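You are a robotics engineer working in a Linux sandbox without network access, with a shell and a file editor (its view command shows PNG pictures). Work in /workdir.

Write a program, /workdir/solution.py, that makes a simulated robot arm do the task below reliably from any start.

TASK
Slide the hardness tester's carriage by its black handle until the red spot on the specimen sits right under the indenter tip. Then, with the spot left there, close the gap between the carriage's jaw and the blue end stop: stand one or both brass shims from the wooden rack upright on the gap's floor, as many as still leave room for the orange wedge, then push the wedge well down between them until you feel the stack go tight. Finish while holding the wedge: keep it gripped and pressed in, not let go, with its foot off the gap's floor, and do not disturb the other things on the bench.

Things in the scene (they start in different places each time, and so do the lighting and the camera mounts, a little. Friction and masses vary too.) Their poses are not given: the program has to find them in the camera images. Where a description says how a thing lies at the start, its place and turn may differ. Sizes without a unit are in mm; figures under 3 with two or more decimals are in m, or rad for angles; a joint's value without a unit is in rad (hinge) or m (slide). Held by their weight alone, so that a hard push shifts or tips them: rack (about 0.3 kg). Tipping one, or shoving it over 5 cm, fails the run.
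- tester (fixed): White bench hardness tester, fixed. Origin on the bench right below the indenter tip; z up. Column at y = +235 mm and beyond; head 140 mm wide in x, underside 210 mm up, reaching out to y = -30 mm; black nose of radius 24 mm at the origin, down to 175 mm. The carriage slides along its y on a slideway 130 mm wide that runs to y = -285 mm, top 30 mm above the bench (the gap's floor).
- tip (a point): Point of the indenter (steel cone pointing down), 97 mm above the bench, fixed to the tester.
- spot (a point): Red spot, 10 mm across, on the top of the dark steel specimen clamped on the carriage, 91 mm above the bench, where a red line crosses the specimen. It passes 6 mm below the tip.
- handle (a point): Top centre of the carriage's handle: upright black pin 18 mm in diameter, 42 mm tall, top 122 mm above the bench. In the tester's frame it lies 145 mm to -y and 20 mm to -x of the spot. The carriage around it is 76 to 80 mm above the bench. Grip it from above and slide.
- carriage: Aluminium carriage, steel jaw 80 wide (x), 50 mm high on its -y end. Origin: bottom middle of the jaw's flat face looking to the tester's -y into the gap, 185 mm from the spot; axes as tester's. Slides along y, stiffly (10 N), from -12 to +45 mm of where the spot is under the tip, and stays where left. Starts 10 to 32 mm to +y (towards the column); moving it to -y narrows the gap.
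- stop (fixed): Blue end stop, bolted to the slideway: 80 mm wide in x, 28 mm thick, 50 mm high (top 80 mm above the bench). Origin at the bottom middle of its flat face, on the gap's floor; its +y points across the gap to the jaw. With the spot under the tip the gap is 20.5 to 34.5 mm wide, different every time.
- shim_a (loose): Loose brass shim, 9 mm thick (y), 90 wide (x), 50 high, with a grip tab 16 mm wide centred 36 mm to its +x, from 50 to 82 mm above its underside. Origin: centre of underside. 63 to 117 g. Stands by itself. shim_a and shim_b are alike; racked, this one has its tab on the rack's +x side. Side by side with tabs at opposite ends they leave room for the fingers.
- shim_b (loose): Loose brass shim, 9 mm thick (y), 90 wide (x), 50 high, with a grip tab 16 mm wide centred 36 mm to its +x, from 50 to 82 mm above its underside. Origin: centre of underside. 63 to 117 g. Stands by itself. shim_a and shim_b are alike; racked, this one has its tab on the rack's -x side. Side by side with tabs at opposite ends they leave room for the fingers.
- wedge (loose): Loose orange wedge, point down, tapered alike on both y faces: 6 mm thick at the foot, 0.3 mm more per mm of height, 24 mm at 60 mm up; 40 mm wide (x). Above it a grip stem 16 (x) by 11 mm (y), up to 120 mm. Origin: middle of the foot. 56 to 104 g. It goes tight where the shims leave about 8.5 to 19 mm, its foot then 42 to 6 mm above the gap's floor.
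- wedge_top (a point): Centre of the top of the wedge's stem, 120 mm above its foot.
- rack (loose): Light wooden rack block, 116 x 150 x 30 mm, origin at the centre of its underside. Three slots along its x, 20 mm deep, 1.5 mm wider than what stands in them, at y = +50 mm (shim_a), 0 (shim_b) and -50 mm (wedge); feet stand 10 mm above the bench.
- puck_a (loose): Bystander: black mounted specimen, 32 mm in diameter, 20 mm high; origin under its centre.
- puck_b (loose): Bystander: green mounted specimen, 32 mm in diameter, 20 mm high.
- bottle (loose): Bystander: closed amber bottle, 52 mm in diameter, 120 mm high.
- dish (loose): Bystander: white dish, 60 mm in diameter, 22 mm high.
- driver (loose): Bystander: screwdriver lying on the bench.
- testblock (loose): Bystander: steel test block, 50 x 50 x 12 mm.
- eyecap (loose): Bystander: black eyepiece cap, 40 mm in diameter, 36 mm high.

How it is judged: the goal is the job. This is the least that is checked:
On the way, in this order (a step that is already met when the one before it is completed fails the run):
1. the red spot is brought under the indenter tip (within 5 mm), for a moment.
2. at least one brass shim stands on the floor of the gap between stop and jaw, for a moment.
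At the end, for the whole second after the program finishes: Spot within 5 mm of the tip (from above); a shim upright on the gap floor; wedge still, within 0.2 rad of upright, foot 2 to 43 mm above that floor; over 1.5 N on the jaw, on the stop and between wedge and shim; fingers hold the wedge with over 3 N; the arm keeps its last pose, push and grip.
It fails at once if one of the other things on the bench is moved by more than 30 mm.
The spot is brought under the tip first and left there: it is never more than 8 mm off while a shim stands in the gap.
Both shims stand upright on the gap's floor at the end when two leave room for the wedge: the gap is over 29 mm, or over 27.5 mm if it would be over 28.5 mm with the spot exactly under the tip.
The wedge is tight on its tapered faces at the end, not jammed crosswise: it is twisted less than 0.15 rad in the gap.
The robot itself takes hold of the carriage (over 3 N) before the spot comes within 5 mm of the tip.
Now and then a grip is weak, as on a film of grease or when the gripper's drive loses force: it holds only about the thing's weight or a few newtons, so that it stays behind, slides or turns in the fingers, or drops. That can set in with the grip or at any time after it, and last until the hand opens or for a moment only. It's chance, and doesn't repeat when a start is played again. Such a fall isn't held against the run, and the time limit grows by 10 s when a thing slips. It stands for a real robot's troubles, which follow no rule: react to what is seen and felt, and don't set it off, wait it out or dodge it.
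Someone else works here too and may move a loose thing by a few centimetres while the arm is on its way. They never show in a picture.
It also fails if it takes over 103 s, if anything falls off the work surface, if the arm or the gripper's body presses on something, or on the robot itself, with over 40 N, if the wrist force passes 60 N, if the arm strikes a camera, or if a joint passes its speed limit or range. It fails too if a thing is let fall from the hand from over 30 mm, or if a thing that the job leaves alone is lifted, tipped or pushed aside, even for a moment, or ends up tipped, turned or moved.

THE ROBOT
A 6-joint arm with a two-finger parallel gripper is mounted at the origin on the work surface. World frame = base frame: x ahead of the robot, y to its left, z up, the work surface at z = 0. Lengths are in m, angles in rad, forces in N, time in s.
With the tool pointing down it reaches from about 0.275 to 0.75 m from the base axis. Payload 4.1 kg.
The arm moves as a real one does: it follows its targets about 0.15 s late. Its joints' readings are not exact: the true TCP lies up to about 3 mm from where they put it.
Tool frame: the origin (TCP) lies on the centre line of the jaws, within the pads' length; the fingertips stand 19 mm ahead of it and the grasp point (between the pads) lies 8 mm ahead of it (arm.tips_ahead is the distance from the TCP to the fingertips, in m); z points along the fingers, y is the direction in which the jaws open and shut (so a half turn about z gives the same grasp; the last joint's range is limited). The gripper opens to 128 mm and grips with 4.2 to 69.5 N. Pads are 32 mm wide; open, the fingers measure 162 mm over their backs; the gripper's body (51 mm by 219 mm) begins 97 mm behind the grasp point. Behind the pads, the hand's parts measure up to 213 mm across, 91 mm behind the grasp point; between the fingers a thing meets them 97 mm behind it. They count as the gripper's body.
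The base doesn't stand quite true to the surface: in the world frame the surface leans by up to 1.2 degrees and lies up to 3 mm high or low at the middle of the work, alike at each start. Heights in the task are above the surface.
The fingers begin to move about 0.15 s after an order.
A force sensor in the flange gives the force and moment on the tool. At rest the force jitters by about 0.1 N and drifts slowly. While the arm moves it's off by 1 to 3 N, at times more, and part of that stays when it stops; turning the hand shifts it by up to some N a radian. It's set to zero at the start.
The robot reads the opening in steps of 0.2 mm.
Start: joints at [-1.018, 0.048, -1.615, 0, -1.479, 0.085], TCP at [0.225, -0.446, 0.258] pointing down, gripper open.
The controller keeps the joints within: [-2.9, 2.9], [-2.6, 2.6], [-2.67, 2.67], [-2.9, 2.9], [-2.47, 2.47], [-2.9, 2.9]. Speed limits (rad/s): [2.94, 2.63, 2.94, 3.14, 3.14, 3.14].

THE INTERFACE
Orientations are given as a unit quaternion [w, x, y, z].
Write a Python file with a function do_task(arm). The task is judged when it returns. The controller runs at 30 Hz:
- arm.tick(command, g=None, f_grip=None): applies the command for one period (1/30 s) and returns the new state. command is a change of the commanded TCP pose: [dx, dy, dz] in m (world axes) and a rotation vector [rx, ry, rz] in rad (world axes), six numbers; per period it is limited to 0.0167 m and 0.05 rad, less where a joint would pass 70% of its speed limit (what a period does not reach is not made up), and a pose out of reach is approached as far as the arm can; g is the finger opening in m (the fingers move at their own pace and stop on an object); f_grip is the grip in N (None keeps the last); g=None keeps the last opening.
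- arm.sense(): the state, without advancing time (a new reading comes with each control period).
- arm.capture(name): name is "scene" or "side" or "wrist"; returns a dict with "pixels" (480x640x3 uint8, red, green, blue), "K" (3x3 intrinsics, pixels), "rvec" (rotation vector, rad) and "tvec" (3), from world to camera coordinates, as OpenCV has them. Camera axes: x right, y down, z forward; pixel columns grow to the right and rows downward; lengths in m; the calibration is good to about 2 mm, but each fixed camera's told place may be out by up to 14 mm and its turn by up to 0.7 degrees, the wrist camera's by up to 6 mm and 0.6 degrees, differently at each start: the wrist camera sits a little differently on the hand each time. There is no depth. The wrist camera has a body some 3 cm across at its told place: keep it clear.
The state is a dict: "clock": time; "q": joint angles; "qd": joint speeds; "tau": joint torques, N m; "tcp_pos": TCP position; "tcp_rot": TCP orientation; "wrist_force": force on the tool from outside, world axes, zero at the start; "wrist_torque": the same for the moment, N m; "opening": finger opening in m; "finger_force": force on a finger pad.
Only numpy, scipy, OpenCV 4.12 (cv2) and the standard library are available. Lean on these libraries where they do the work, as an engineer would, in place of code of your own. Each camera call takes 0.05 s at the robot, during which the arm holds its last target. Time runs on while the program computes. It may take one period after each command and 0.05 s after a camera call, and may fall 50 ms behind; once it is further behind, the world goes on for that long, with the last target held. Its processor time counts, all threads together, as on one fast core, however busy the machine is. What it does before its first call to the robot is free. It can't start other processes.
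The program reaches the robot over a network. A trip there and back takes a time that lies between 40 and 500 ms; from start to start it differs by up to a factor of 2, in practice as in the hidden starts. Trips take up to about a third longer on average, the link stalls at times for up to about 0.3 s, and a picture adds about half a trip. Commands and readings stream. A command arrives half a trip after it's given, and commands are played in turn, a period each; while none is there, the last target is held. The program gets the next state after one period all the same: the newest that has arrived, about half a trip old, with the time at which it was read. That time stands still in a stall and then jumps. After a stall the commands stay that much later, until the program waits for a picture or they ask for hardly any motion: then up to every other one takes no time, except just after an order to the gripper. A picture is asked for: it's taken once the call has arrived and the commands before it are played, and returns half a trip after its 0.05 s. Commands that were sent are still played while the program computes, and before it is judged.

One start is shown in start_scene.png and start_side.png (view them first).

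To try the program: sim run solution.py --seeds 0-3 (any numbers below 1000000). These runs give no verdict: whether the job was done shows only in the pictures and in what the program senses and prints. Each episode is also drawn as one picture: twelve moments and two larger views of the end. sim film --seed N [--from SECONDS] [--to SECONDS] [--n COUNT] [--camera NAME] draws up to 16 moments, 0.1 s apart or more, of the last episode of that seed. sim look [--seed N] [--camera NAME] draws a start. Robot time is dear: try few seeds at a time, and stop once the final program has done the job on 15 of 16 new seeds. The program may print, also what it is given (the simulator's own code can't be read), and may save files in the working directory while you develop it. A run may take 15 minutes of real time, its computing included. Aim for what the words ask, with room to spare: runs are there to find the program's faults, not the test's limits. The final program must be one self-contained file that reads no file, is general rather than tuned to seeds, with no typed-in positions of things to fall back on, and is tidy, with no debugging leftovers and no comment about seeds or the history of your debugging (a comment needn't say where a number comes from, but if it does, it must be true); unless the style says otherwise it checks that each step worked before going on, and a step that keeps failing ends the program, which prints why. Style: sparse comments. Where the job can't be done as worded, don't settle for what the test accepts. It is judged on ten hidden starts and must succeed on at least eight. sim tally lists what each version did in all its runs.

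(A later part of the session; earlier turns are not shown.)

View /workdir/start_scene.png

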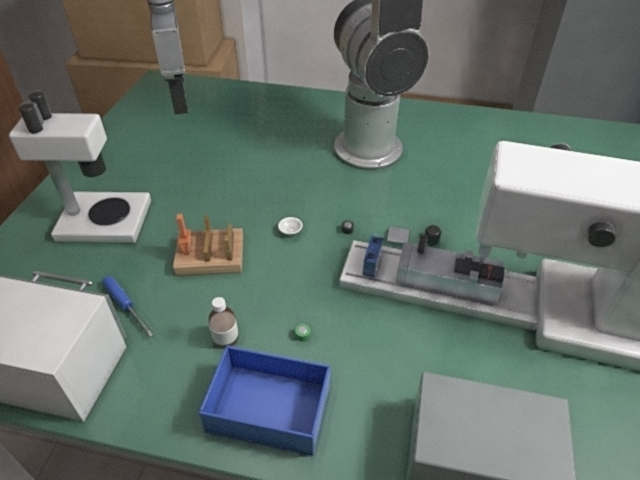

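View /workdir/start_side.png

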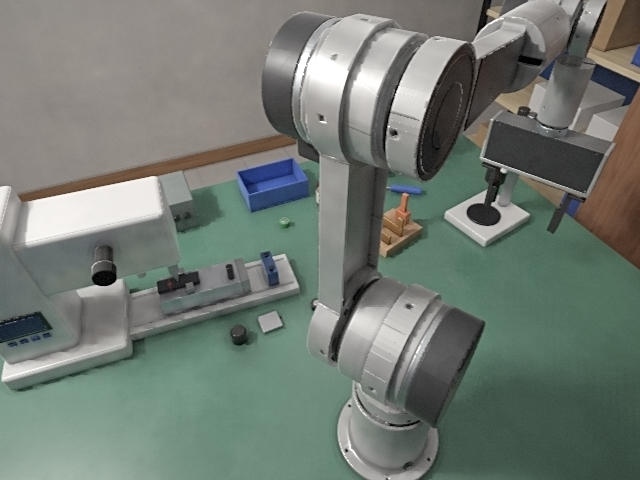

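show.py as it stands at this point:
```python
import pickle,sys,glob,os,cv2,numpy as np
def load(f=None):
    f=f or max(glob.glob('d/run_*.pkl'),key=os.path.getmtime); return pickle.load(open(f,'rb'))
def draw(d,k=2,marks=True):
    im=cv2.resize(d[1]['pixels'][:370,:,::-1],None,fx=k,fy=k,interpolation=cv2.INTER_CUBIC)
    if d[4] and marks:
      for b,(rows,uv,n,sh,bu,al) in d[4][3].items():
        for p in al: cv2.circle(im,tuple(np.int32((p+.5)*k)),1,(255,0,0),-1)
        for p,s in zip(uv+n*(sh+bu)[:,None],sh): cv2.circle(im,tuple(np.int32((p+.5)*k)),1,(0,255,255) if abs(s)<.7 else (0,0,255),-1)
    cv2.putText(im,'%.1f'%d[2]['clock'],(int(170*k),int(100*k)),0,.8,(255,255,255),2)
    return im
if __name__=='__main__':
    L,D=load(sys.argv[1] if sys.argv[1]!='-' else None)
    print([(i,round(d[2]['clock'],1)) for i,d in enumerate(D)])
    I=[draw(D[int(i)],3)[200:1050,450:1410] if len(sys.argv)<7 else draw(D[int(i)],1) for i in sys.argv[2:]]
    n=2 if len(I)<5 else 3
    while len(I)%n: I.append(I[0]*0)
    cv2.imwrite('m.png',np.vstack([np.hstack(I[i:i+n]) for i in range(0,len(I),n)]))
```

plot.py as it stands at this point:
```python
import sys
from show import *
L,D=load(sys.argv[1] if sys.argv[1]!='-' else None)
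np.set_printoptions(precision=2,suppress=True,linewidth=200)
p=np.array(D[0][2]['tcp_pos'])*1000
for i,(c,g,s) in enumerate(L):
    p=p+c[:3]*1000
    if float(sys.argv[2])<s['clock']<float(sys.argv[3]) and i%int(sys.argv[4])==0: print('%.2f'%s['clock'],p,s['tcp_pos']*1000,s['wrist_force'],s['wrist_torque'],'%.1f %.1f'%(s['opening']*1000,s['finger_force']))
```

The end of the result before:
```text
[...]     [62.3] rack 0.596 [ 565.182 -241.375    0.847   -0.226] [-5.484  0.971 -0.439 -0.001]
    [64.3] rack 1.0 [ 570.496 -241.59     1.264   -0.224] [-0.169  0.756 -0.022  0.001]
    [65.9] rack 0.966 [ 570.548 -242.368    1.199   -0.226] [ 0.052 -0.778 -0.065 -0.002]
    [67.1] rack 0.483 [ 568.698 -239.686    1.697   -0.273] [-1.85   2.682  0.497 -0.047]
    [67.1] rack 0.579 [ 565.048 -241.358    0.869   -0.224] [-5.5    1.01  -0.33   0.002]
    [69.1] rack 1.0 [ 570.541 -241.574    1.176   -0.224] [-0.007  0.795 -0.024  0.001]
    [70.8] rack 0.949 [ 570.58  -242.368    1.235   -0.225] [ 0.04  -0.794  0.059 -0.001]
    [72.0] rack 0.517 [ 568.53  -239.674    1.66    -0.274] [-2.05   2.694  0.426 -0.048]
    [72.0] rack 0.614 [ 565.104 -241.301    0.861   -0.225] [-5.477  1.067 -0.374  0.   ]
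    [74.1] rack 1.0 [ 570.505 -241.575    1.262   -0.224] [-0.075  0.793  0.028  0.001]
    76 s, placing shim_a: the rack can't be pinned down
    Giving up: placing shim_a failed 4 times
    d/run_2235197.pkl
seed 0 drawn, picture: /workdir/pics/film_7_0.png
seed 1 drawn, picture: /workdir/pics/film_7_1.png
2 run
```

```bash
cd /workdir; python3 show.py d/run_2235059.pkl 7 8 11 12 ; cp m.png m2.png;  python3 show.py d/run_2235197.pkl 5 6 7 8 9 10; python3 plot.py d/run_2235059.pkl 21.5 26 3;echo;python3 plot.py d/run_2235059.pkl 31.8 34 2; echo;python3 plot.py d/run_2235059.pkl 39.7 42.6 3; sim film --seed 0 --from 40 --to 61 --camera wrist
```

View /workdir/m2.png

View /workdir/m.png

```text
[(0, 0.2), (1, 0.4), (2, 2.8), (3, 5.3), (4, 11.8), (5, 13.6), (6, 15.4), (7, 19.7), (8, 27.5), (9, 35.4), (10, 37.4), (11, 42.6), (12, 43.9), (13, 52.2), (14, 54.4), (15, 57.8), (16, 60.0)]
[(0, 0.1), (1, 0.3), (2, 2.9), (3, 5.4), (4, 11.7), (5, 14.0), (6, 15.7), (7, 17.3), (8, 18.8), (9, 20.8), (10, 22.5), (11, 24.0), (12, 26.0), (13, 27.7), (14, 30.2), (15, 31.3), (16, 33.4), (17, 35.0), (18, 36.5), (19, 38.5), (20, 40.2), (21, 41.7), (22, 43.7), (23, 45.7), (24, 47.2), (25, 49.3), (26, 51.0), (27, 52.2), (28, 54.2), (29, 55.9), (30, 57.0), (31, 59.0), (32, 61.1), (33, 62.3), (34, 64.3), (35, 65.9), (36, 67.1), (37, 69.1), (38, 70.8), (39, 72.0), (40, 74.1)]
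21.61 [399.33  53.61 133.57] [399.39  53.24 145.38] [-5.04 -1.13 -1.76] [-0.04  0.21  0.03] 8.8 25.0
21.72 [399.34  53.61 131.21] [399.39  53.24 140.19] [-5.01 -1.35 -1.26] [-0.04  0.19  0.04] 8.8 25.0
21.81 [399.34  53.61 129.93] [399.4   53.27 136.58] [-4.32 -0.7  -1.14] [-0.01  0.19  0.04] 8.8 25.0
21.91 [399.34  53.61 129.68] [399.42  53.27 133.52] [-4.93 -1.64 -0.28] [-0.04  0.2   0.04] 8.8 25.0
22.02 [399.34  53.61 129.68] [399.45  53.17 131.38] [-5.15 -1.02 -1.32] [-0.03  0.22  0.06] 8.8 25.0
22.12 [399.34  53.61 129.68] [399.5   53.17 130.51] [-5.11 -1.24 -1.11] [-0.01  0.2   0.03] 8.8 25.0
22.15 [399.33  53.6  128.68] [399.56  53.17 130.43] [-5.36 -1.02 -1.33] [-0.01  0.2   0.04] 8.8 25.0
22.15 [399.33  53.6  128.35] [399.56  53.17 130.43] [-5.36 -1.02 -1.33] [-0.01  0.2   0.04] 8.8 25.0
22.42 [399.33  53.59 127.68] [399.76  53.19 130.42] [-5.21 -0.95 -1.09] [-0.02  0.22  0.04] 8.8 25.0
22.51 [399.32  53.58 126.68] [399.76  53.19 130.35] [-5.24 -0.75 -0.98] [-0.02  0.22  0.04] 8.8 25.0
22.61 [399.31  53.57 125.68] [399.84  53.2  129.85] [-5.62 -1.26 -1.05] [-0.03  0.21  0.04] 8.8 25.0
22.71 [399.31  53.56 124.68] [399.62  53.14 128.94] [-4.53 -1.37 -1.66] [-0.05  0.21  0.03] 8.8 25.0
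22.82 [399.3   53.55 123.68] [399.53  53.12 127.82] [-4.53 -0.32 -1.43] [-0.01  0.19  0.04] 8.8 25.0
22.90 [399.29  53.54 122.68] [399.5   53.11 126.96] [-4.81 -0.44 -0.96] [0.01 0.18 0.03] 8.8 25.0
23.02 [399.29  53.53 121.68] [399.49  53.12 125.79] [-5.19 -1.49 -0.54] [-0.05  0.2   0.04] 8.8 25.0
23.11 [399.28  53.52 120.68] [399.49  53.12 124.9 ] [-5.1  -2.   -0.73] [-0.04  0.21  0.03] 8.8 25.0
23.21 [399.27  53.51 119.68] [399.51  53.13 123.93] [-5.47 -0.97 -1.  ] [-0.01  0.22  0.04] 8.8 25.0
23.31 [399.27  53.5  118.68] [399.51  53.14 122.93] [-5.33 -0.81 -1.18] [-0.02  0.2   0.04] 8.8 25.0
23.42 [399.26  53.48 117.68] [399.51  53.12 121.87] [-5.12 -0.98 -1.07] [-0.02  0.21  0.04] 8.8 25.0
23.50 [399.25  53.47 116.68] [399.5   53.07 121.02] [-5.17 -0.7  -1.12] [-0.01  0.23  0.03] 8.8 25.0
23.62 [399.25  53.46 115.68] [399.51  53.07 119.87] [-5.08 -1.87 -1.62] [-0.04  0.21  0.04] 8.8 25.0
23.70 [399.24  53.45 114.68] [399.49  53.08 119.02] [-5.69 -1.86 -0.57] [-0.03  0.22  0.04] 8.8 25.0
23.81 [399.23  53.44 113.68] [399.49  53.08 117.95] [-4.92 -1.56 -1.25] [-0.05  0.2   0.02] 8.8 25.0
23.90 [399.23  53.43 112.68] [399.47  53.08 117.03] [-4.94 -1.37 -1.6 ] [-0.04  0.22  0.04] 8.8 25.0
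24.02 [399.22  53.42 111.68] [399.46  53.07 115.86] [-5.1  -1.17 -2.13] [-0.05  0.19  0.03] 8.8 25.0
24.06 [399.22  53.41 110.68] [399.47  53.08 115.45] [-4.85 -1.44 -2.41] [-0.04  0.19  0.04] 8.8 25.0
24.06 [399.21  53.4  110.02] [399.47  53.08 115.45] [-4.85 -1.44 -2.41] [-0.04  0.19  0.04] 8.8 25.0
24.32 [399.21  53.4  110.02] [399.43  53.07 112.87] [-4.74 -1.83 -1.05] [-0.03  0.18  0.02] 8.8 25.0
24.41 [399.2   53.39 109.02] [399.28  53.04 112.24] [-4.74 -1.92 -0.7 ] [-0.04  0.2   0.03] 8.8 25.0
24.51 [399.2   53.38 108.02] [399.45  53.05 111.92] [-5.14 -1.8  -0.64] [-0.03  0.2   0.04] 8.8 25.0
24.61 [399.19  53.37 107.02] [399.63  53.05 111.31] [-4.58 -0.86 -0.56] [-0.02  0.18  0.05] 8.8 25.0
24.72 [399.18  53.36 106.02] [399.42  52.97 110.47] [-6.07 -1.11 -0.89] [-0.01  0.23  0.05] 8.8 25.0
24.81 [399.21  53.41 110.16] [399.46  52.89 110.16] [-10.97   0.58  22.02] [0.26 1.37 0.03] 8.8 25.0
24.92 [398.14  53.53 109.97] [399.46  52.89 110.11] [-14.46   1.32  31.1 ] [0.44 2.17 0.01] 8.8 25.0
25.02 [396.55  53.7  109.67] [399.51  52.92 110.  ] [-17.35   2.03  40.38] [ 0.67  2.79 -0.02] 8.8 25.1
25.12 [395.    53.88 109.35] [400.14  53.07 109.16] [-7.96 -1.28  3.2 ] [-0.01  0.86  0.01] 9.0 4.2
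25.22 [393.49  54.05 108.99] [400.03  52.99 108.75] [-4.12 -0.91 -1.  ] [0.02 0.08 0.04] 9.0 4.2
25.32 [392.49  54.16 108.73] [398.72  52.68 109.46] [-5.15 -1.05 -1.04] [-0.01  0.2   0.05] 9.0 4.2
25.40 [392.49  54.16 108.73] [397.63  52.68 109.82] [-4.25 -1.52 -1.09] [-0.04  0.17  0.04] 9.0 4.2
25.52 [392.49  54.16 108.73] [395.51  52.95 109.77] [-4.95 -1.51 -1.11] [-0.02  0.22  0.04] 9.0 4.2
25.61 [392.49  54.16 108.73] [393.96  53.24 109.55] [-4.35 -1.6  -1.33] [-0.03  0.19  0.03] 9.0 4.2
25.72 [392.49  54.16 108.73] [392.73  53.47 109.33] [-5.36 -1.13 -0.5 ] [-0.02  0.21  0.03] 9.0 4.2
25.81 [392.49  54.16 108.73] [392.6   53.53 109.33] [-4.87 -1.36 -0.35] [-0.01  0.2   0.05] 9.0 4.2
25.92 [392.49  54.16 108.73] [392.6   53.54 109.33] [-4.85 -1.3  -0.5 ] [-0.01  0.2   0.05] 9.0 4.2

31.82 [392.15  50.71 111.65] [392.3   50.51 111.89] [-5.4   0.69 -0.22] [0.51 0.34 0.14] 8.8 25.0
31.82 [392.15  50.71 111.65] [392.3   50.51 111.89] [-5.4   0.69 -0.22] [0.51 0.34 0.14] 8.8 25.0
31.82 [392.15  50.71 111.65] [392.3   50.51 111.89] [-5.4   0.69 -0.22] [0.51 0.34 0.14] 8.8 25.0
32.03 [392.15  50.71 111.48] [392.28  50.25 112.05] [-3.25  3.59 -4.35] [ 1.22 -0.07  0.18] 8.8 25.0
32.10 [392.14  50.71 111.15] [392.25  50.23 112.03] [-3.25  3.55 -4.51] [ 1.23 -0.04  0.18] 8.8 25.0
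32.17 [392.14  50.71 110.82] [392.27  50.24 112.05] [-3.26  3.69 -4.35] [ 1.23 -0.05  0.18] 8.8 25.0
32.23 [392.14  50.7  110.48] [392.27  50.23 112.05] [-3.27  3.7  -4.46] [ 1.21 -0.04  0.19] 8.8 25.0
32.30 [392.14  50.7  110.15] [392.28  50.23 112.06] [-3.11  3.53 -4.3 ] [ 1.21 -0.06  0.18] 8.8 25.0
32.37 [392.13  50.69 109.82] [392.28  50.24 112.05] [-4.87  4.03 -1.08] [1.28 0.24 0.19] 8.8 25.0
32.43 [392.13  50.69 109.48] [392.25  50.23 111.98] [-5.84  4.09  0.85] [1.31 0.5  0.19] 8.8 25.0
32.48 [392.13  50.69 109.15] [392.3   50.23 111.9 ] [-6.16  3.84  1.19] [1.2  0.49 0.19] 8.8 25.0
32.57 [392.13  50.68 108.82] [392.41  50.25 111.55] [-5.28  1.1   0.26] [0.66 0.28 0.18] 8.8 25.0
32.63 [392.13  50.68 108.48] [392.5   50.24 111.09] [-4.91  0.26  0.53] [0.63 0.18 0.19] 8.8 25.0
32.70 [392.12  50.68 108.15] [392.56  50.23 110.61] [-4.5   1.25  0.9 ] [0.72 0.08 0.18] 8.8 25.0
32.77 [392.12  50.67 107.82] [392.54  50.21 110.1 ] [-4.47  1.53  1.5 ] [0.77 0.04 0.19] 8.8 25.0
32.83 [392.12  50.67 107.48] [392.52  50.22 109.67] [-5.27  1.45  1.34] [0.76 0.03 0.18] 8.8 25.0
32.90 [392.12  50.67 107.15] [392.51  50.21 109.29] [-5.41  1.43  1.32] [0.73 0.03 0.18] 8.8 25.0
32.97 [392.12  50.66 106.82] [392.46  50.23 108.91] [-5.37  1.1   1.17] [0.72 0.03 0.18] 8.8 25.0
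33.03 [392.11  50.66 106.48] [392.41  50.23 108.56] [-5.32  1.42  1.32] [0.73 0.03 0.19] 8.8 25.0
33.10 [392.11  50.66 106.15] [392.38  50.24 108.22] [-5.19  1.78  1.72] [0.74 0.02 0.18] 8.8 25.0
33.17 [392.11  50.65 105.82] [392.35  50.23 107.87] [-4.65  1.74  1.31] [0.73 0.04 0.19] 8.8 25.0
33.23 [392.11  50.65 105.48] [392.33  50.23 107.52] [-4.71  1.42  1.37] [0.72 0.05 0.17] 8.8 25.0
33.30 [392.1   50.65 105.15] [392.34  50.25 107.19] [-4.5   1.71  1.03] [0.73 0.04 0.18] 8.8 25.0
33.37 [392.1   50.64 104.82] [392.31  50.23 106.83] [-4.34  1.49  1.25] [0.74 0.03 0.18] 8.8 25.0
33.43 [392.1   50.64 104.48] [392.3   50.24 106.49] [-4.34  1.48  1.39] [0.74 0.06 0.17] 8.8 25.0
33.48 [392.1   50.64 104.15] [392.3   50.23 106.24] [-4.67  2.08  0.9 ] [0.74 0.05 0.19] 8.8 25.0
33.57 [392.1   50.63 103.82] [392.35  50.21 105.96] [-6.4   3.08 11.38] [1.02 0.45 0.17] 8.8 25.0
33.62 [392.11  50.65 105.94] [392.36  50.2  105.94] [-7.09  2.87 14.84] [0.96 0.61 0.17] 8.8 25.0
33.70 [392.11  50.65 105.94] [392.37  50.21 105.93] [-8.96  2.9  18.05] [0.96 1.05 0.17] 8.8 25.0
33.75 [392.11  50.65 105.94] [392.37  50.21 105.92] [-10.22   2.93  21.61] [0.98 1.33 0.15] 8.8 25.0
33.82 [392.11  50.65 105.94] [392.38  50.21 105.91] [-10.85   2.96  22.47] [0.95 1.48 0.16] 8.8 25.0
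33.90 [392.11  50.65 105.94] [392.39  50.22 105.96] [-7.36  1.95  9.86] [0.8  0.69 0.14] 8.8 25.0
33.97 [392.11  50.65 105.94] [392.39  50.21 105.97] [-6.7   1.79  7.61] [0.78 0.45 0.15] 8.8 25.0

39.72 [ 439.14 -302.75  105.06] [ 439.49 -303.33  105.78] [-5.31 -0.75  0.75] [-0.1   0.17  0.04] 10.8 39.9
39.81 [ 439.14 -302.74  105.36] [ 439.46 -303.34  105.76] [-5.17 -0.84  0.73] [-0.08  0.15  0.04] 10.8 39.9
39.92 [ 439.17 -302.7   109.58] [ 439.46 -303.33  105.75] [-5.03 -0.66  0.84] [-0.09  0.16  0.04] 10.8 39.9
40.00 [ 439.22 -302.62  117.06] [ 439.46 -303.32  105.75] [-5.06 -0.75  1.14] [-0.1   0.15  0.05] 10.8 39.9
40.11 [ 439.27 -302.55  124.54] [ 438.76 -302.92  106.15] [-4.57 -1.66 -2.35] [-0.16 -0.17  0.04] 10.8 39.9
40.21 [ 439.29 -302.5   128.76] [ 437.84 -302.43  110.23] [-4.37 -1.35 -1.72] [-0.05  0.14  0.04] 11.0 17.4
40.31 [ 439.3 -302.5  129.8] [ 438.63 -302.91  118.63] [-5.28 -0.05 -1.97] [-0.03  0.18  0.03] 11.0 9.6
40.42 [ 439.3  -302.5   140.44] [ 440.37 -303.92  127.71] [-4.98 -0.77 -0.2 ] [-0.01  0.17  0.04] 11.0 9.5
40.52 [ 439.3  -302.5   161.06] [ 440.64 -304.09  131.28] [-4.57 -1.22 -0.47] [-0.04  0.13  0.05] 11.0 9.5
40.61 [ 439.3  -302.5   186.14] [ 438.31 -302.79  133.3 ] [-4.43 -0.43 -3.04] [0.   0.14 0.04] 11.0 9.5
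40.71 [ 439.3  -302.5   208.96] [ 436.3  -301.65  143.89] [-5.41 -2.43 -2.42] [-0.02  0.22  0.05] 11.0 9.5
40.82 [ 439.15 -296.68  223.4 ] [ 437.33 -302.25  167.83] [-5.29 -1.28 -1.59] [-0.04  0.17  0.04] 11.0 9.5
40.92 [ 438.7  -279.61  226.34] [ 439.22 -303.36  194.15] [-4.41 -1.15 -0.88] [-0.04  0.17  0.04] 11.0 9.5
41.01 [ 437.99 -252.38  226.34] [ 440.91 -302.86  214.4 ] [-4.84 -2.12 -0.1 ] [-0.13  0.17  0.03] 11.0 9.5
41.10 [ 437.06 -216.75  226.34] [ 441.95 -295.81  225.41] [-4.78 -3.76  0.83] [-0.25  0.13  0.04] 11.0 9.5
41.20 [ 435.97 -175.02  226.34] [ 440.36 -276.09  226.56] [-5.75 -2.89  0.1 ] [-0.18  0.17  0.04] 11.0 9.5
41.32 [ 434.79 -129.89  226.34] [ 437.08 -240.38  224.48] [-3.64 -1.64 -2.05] [-0.14  0.16  0.04] 11.0 9.5
41.40 [433.6  -84.26 226.34] [ 435.88 -209.28  224.61] [-4.64 -2.41 -1.81] [-0.12  0.15  0.03] 11.0 9.5
41.52 [432.48 -41.09 226.34] [ 434.85 -159.91  225.82] [-5.07 -2.07 -1.74] [-0.08  0.15  0.06] 11.0 9.5
41.62 [431.49  -3.15 226.34] [ 433.78 -114.74  226.54] [-4.99 -2.57 -1.97] [-0.04  0.18  0.05] 11.0 9.5
41.72 [430.7   27.11 226.34] [432.61 -70.05 226.92] [-4.93 -1.87 -1.28] [0.01 0.2  0.03] 11.0 9.5
41.82 [430.16  47.72 226.34] [431.46 -28.67 227.04] [-5.78 -1.21 -1.59] [0.04 0.16 0.04] 11.0 9.5
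41.92 [429.91  57.37 226.34] [430.45   6.77 226.93] [-5.08 -2.55 -0.89] [0.06 0.16 0.03] 11.0 9.5
42.02 [429.89  58.02 226.34] [429.27  33.88 226.49] [-4.55  0.59 -2.61] [0.12 0.17 0.03] 11.0 9.5
42.12 [429.89  58.02 226.34] [428.48  50.96 226.08] [-5.19  0.16 -1.12] [0.14 0.18 0.03] 11.0 9.5
42.22 [429.89  58.02 226.34] [428.63  57.17 226.  ] [-4.24 -0.38 -0.87] [0.05 0.17 0.03] 11.0 9.5
42.30 [429.89  58.02 226.34] [429.19  57.38 226.22] [-4.89 -2.18 -1.27] [-0.05  0.17  0.04] 11.0 9.5
picture: /workdir/pics/part_0_0.png
```

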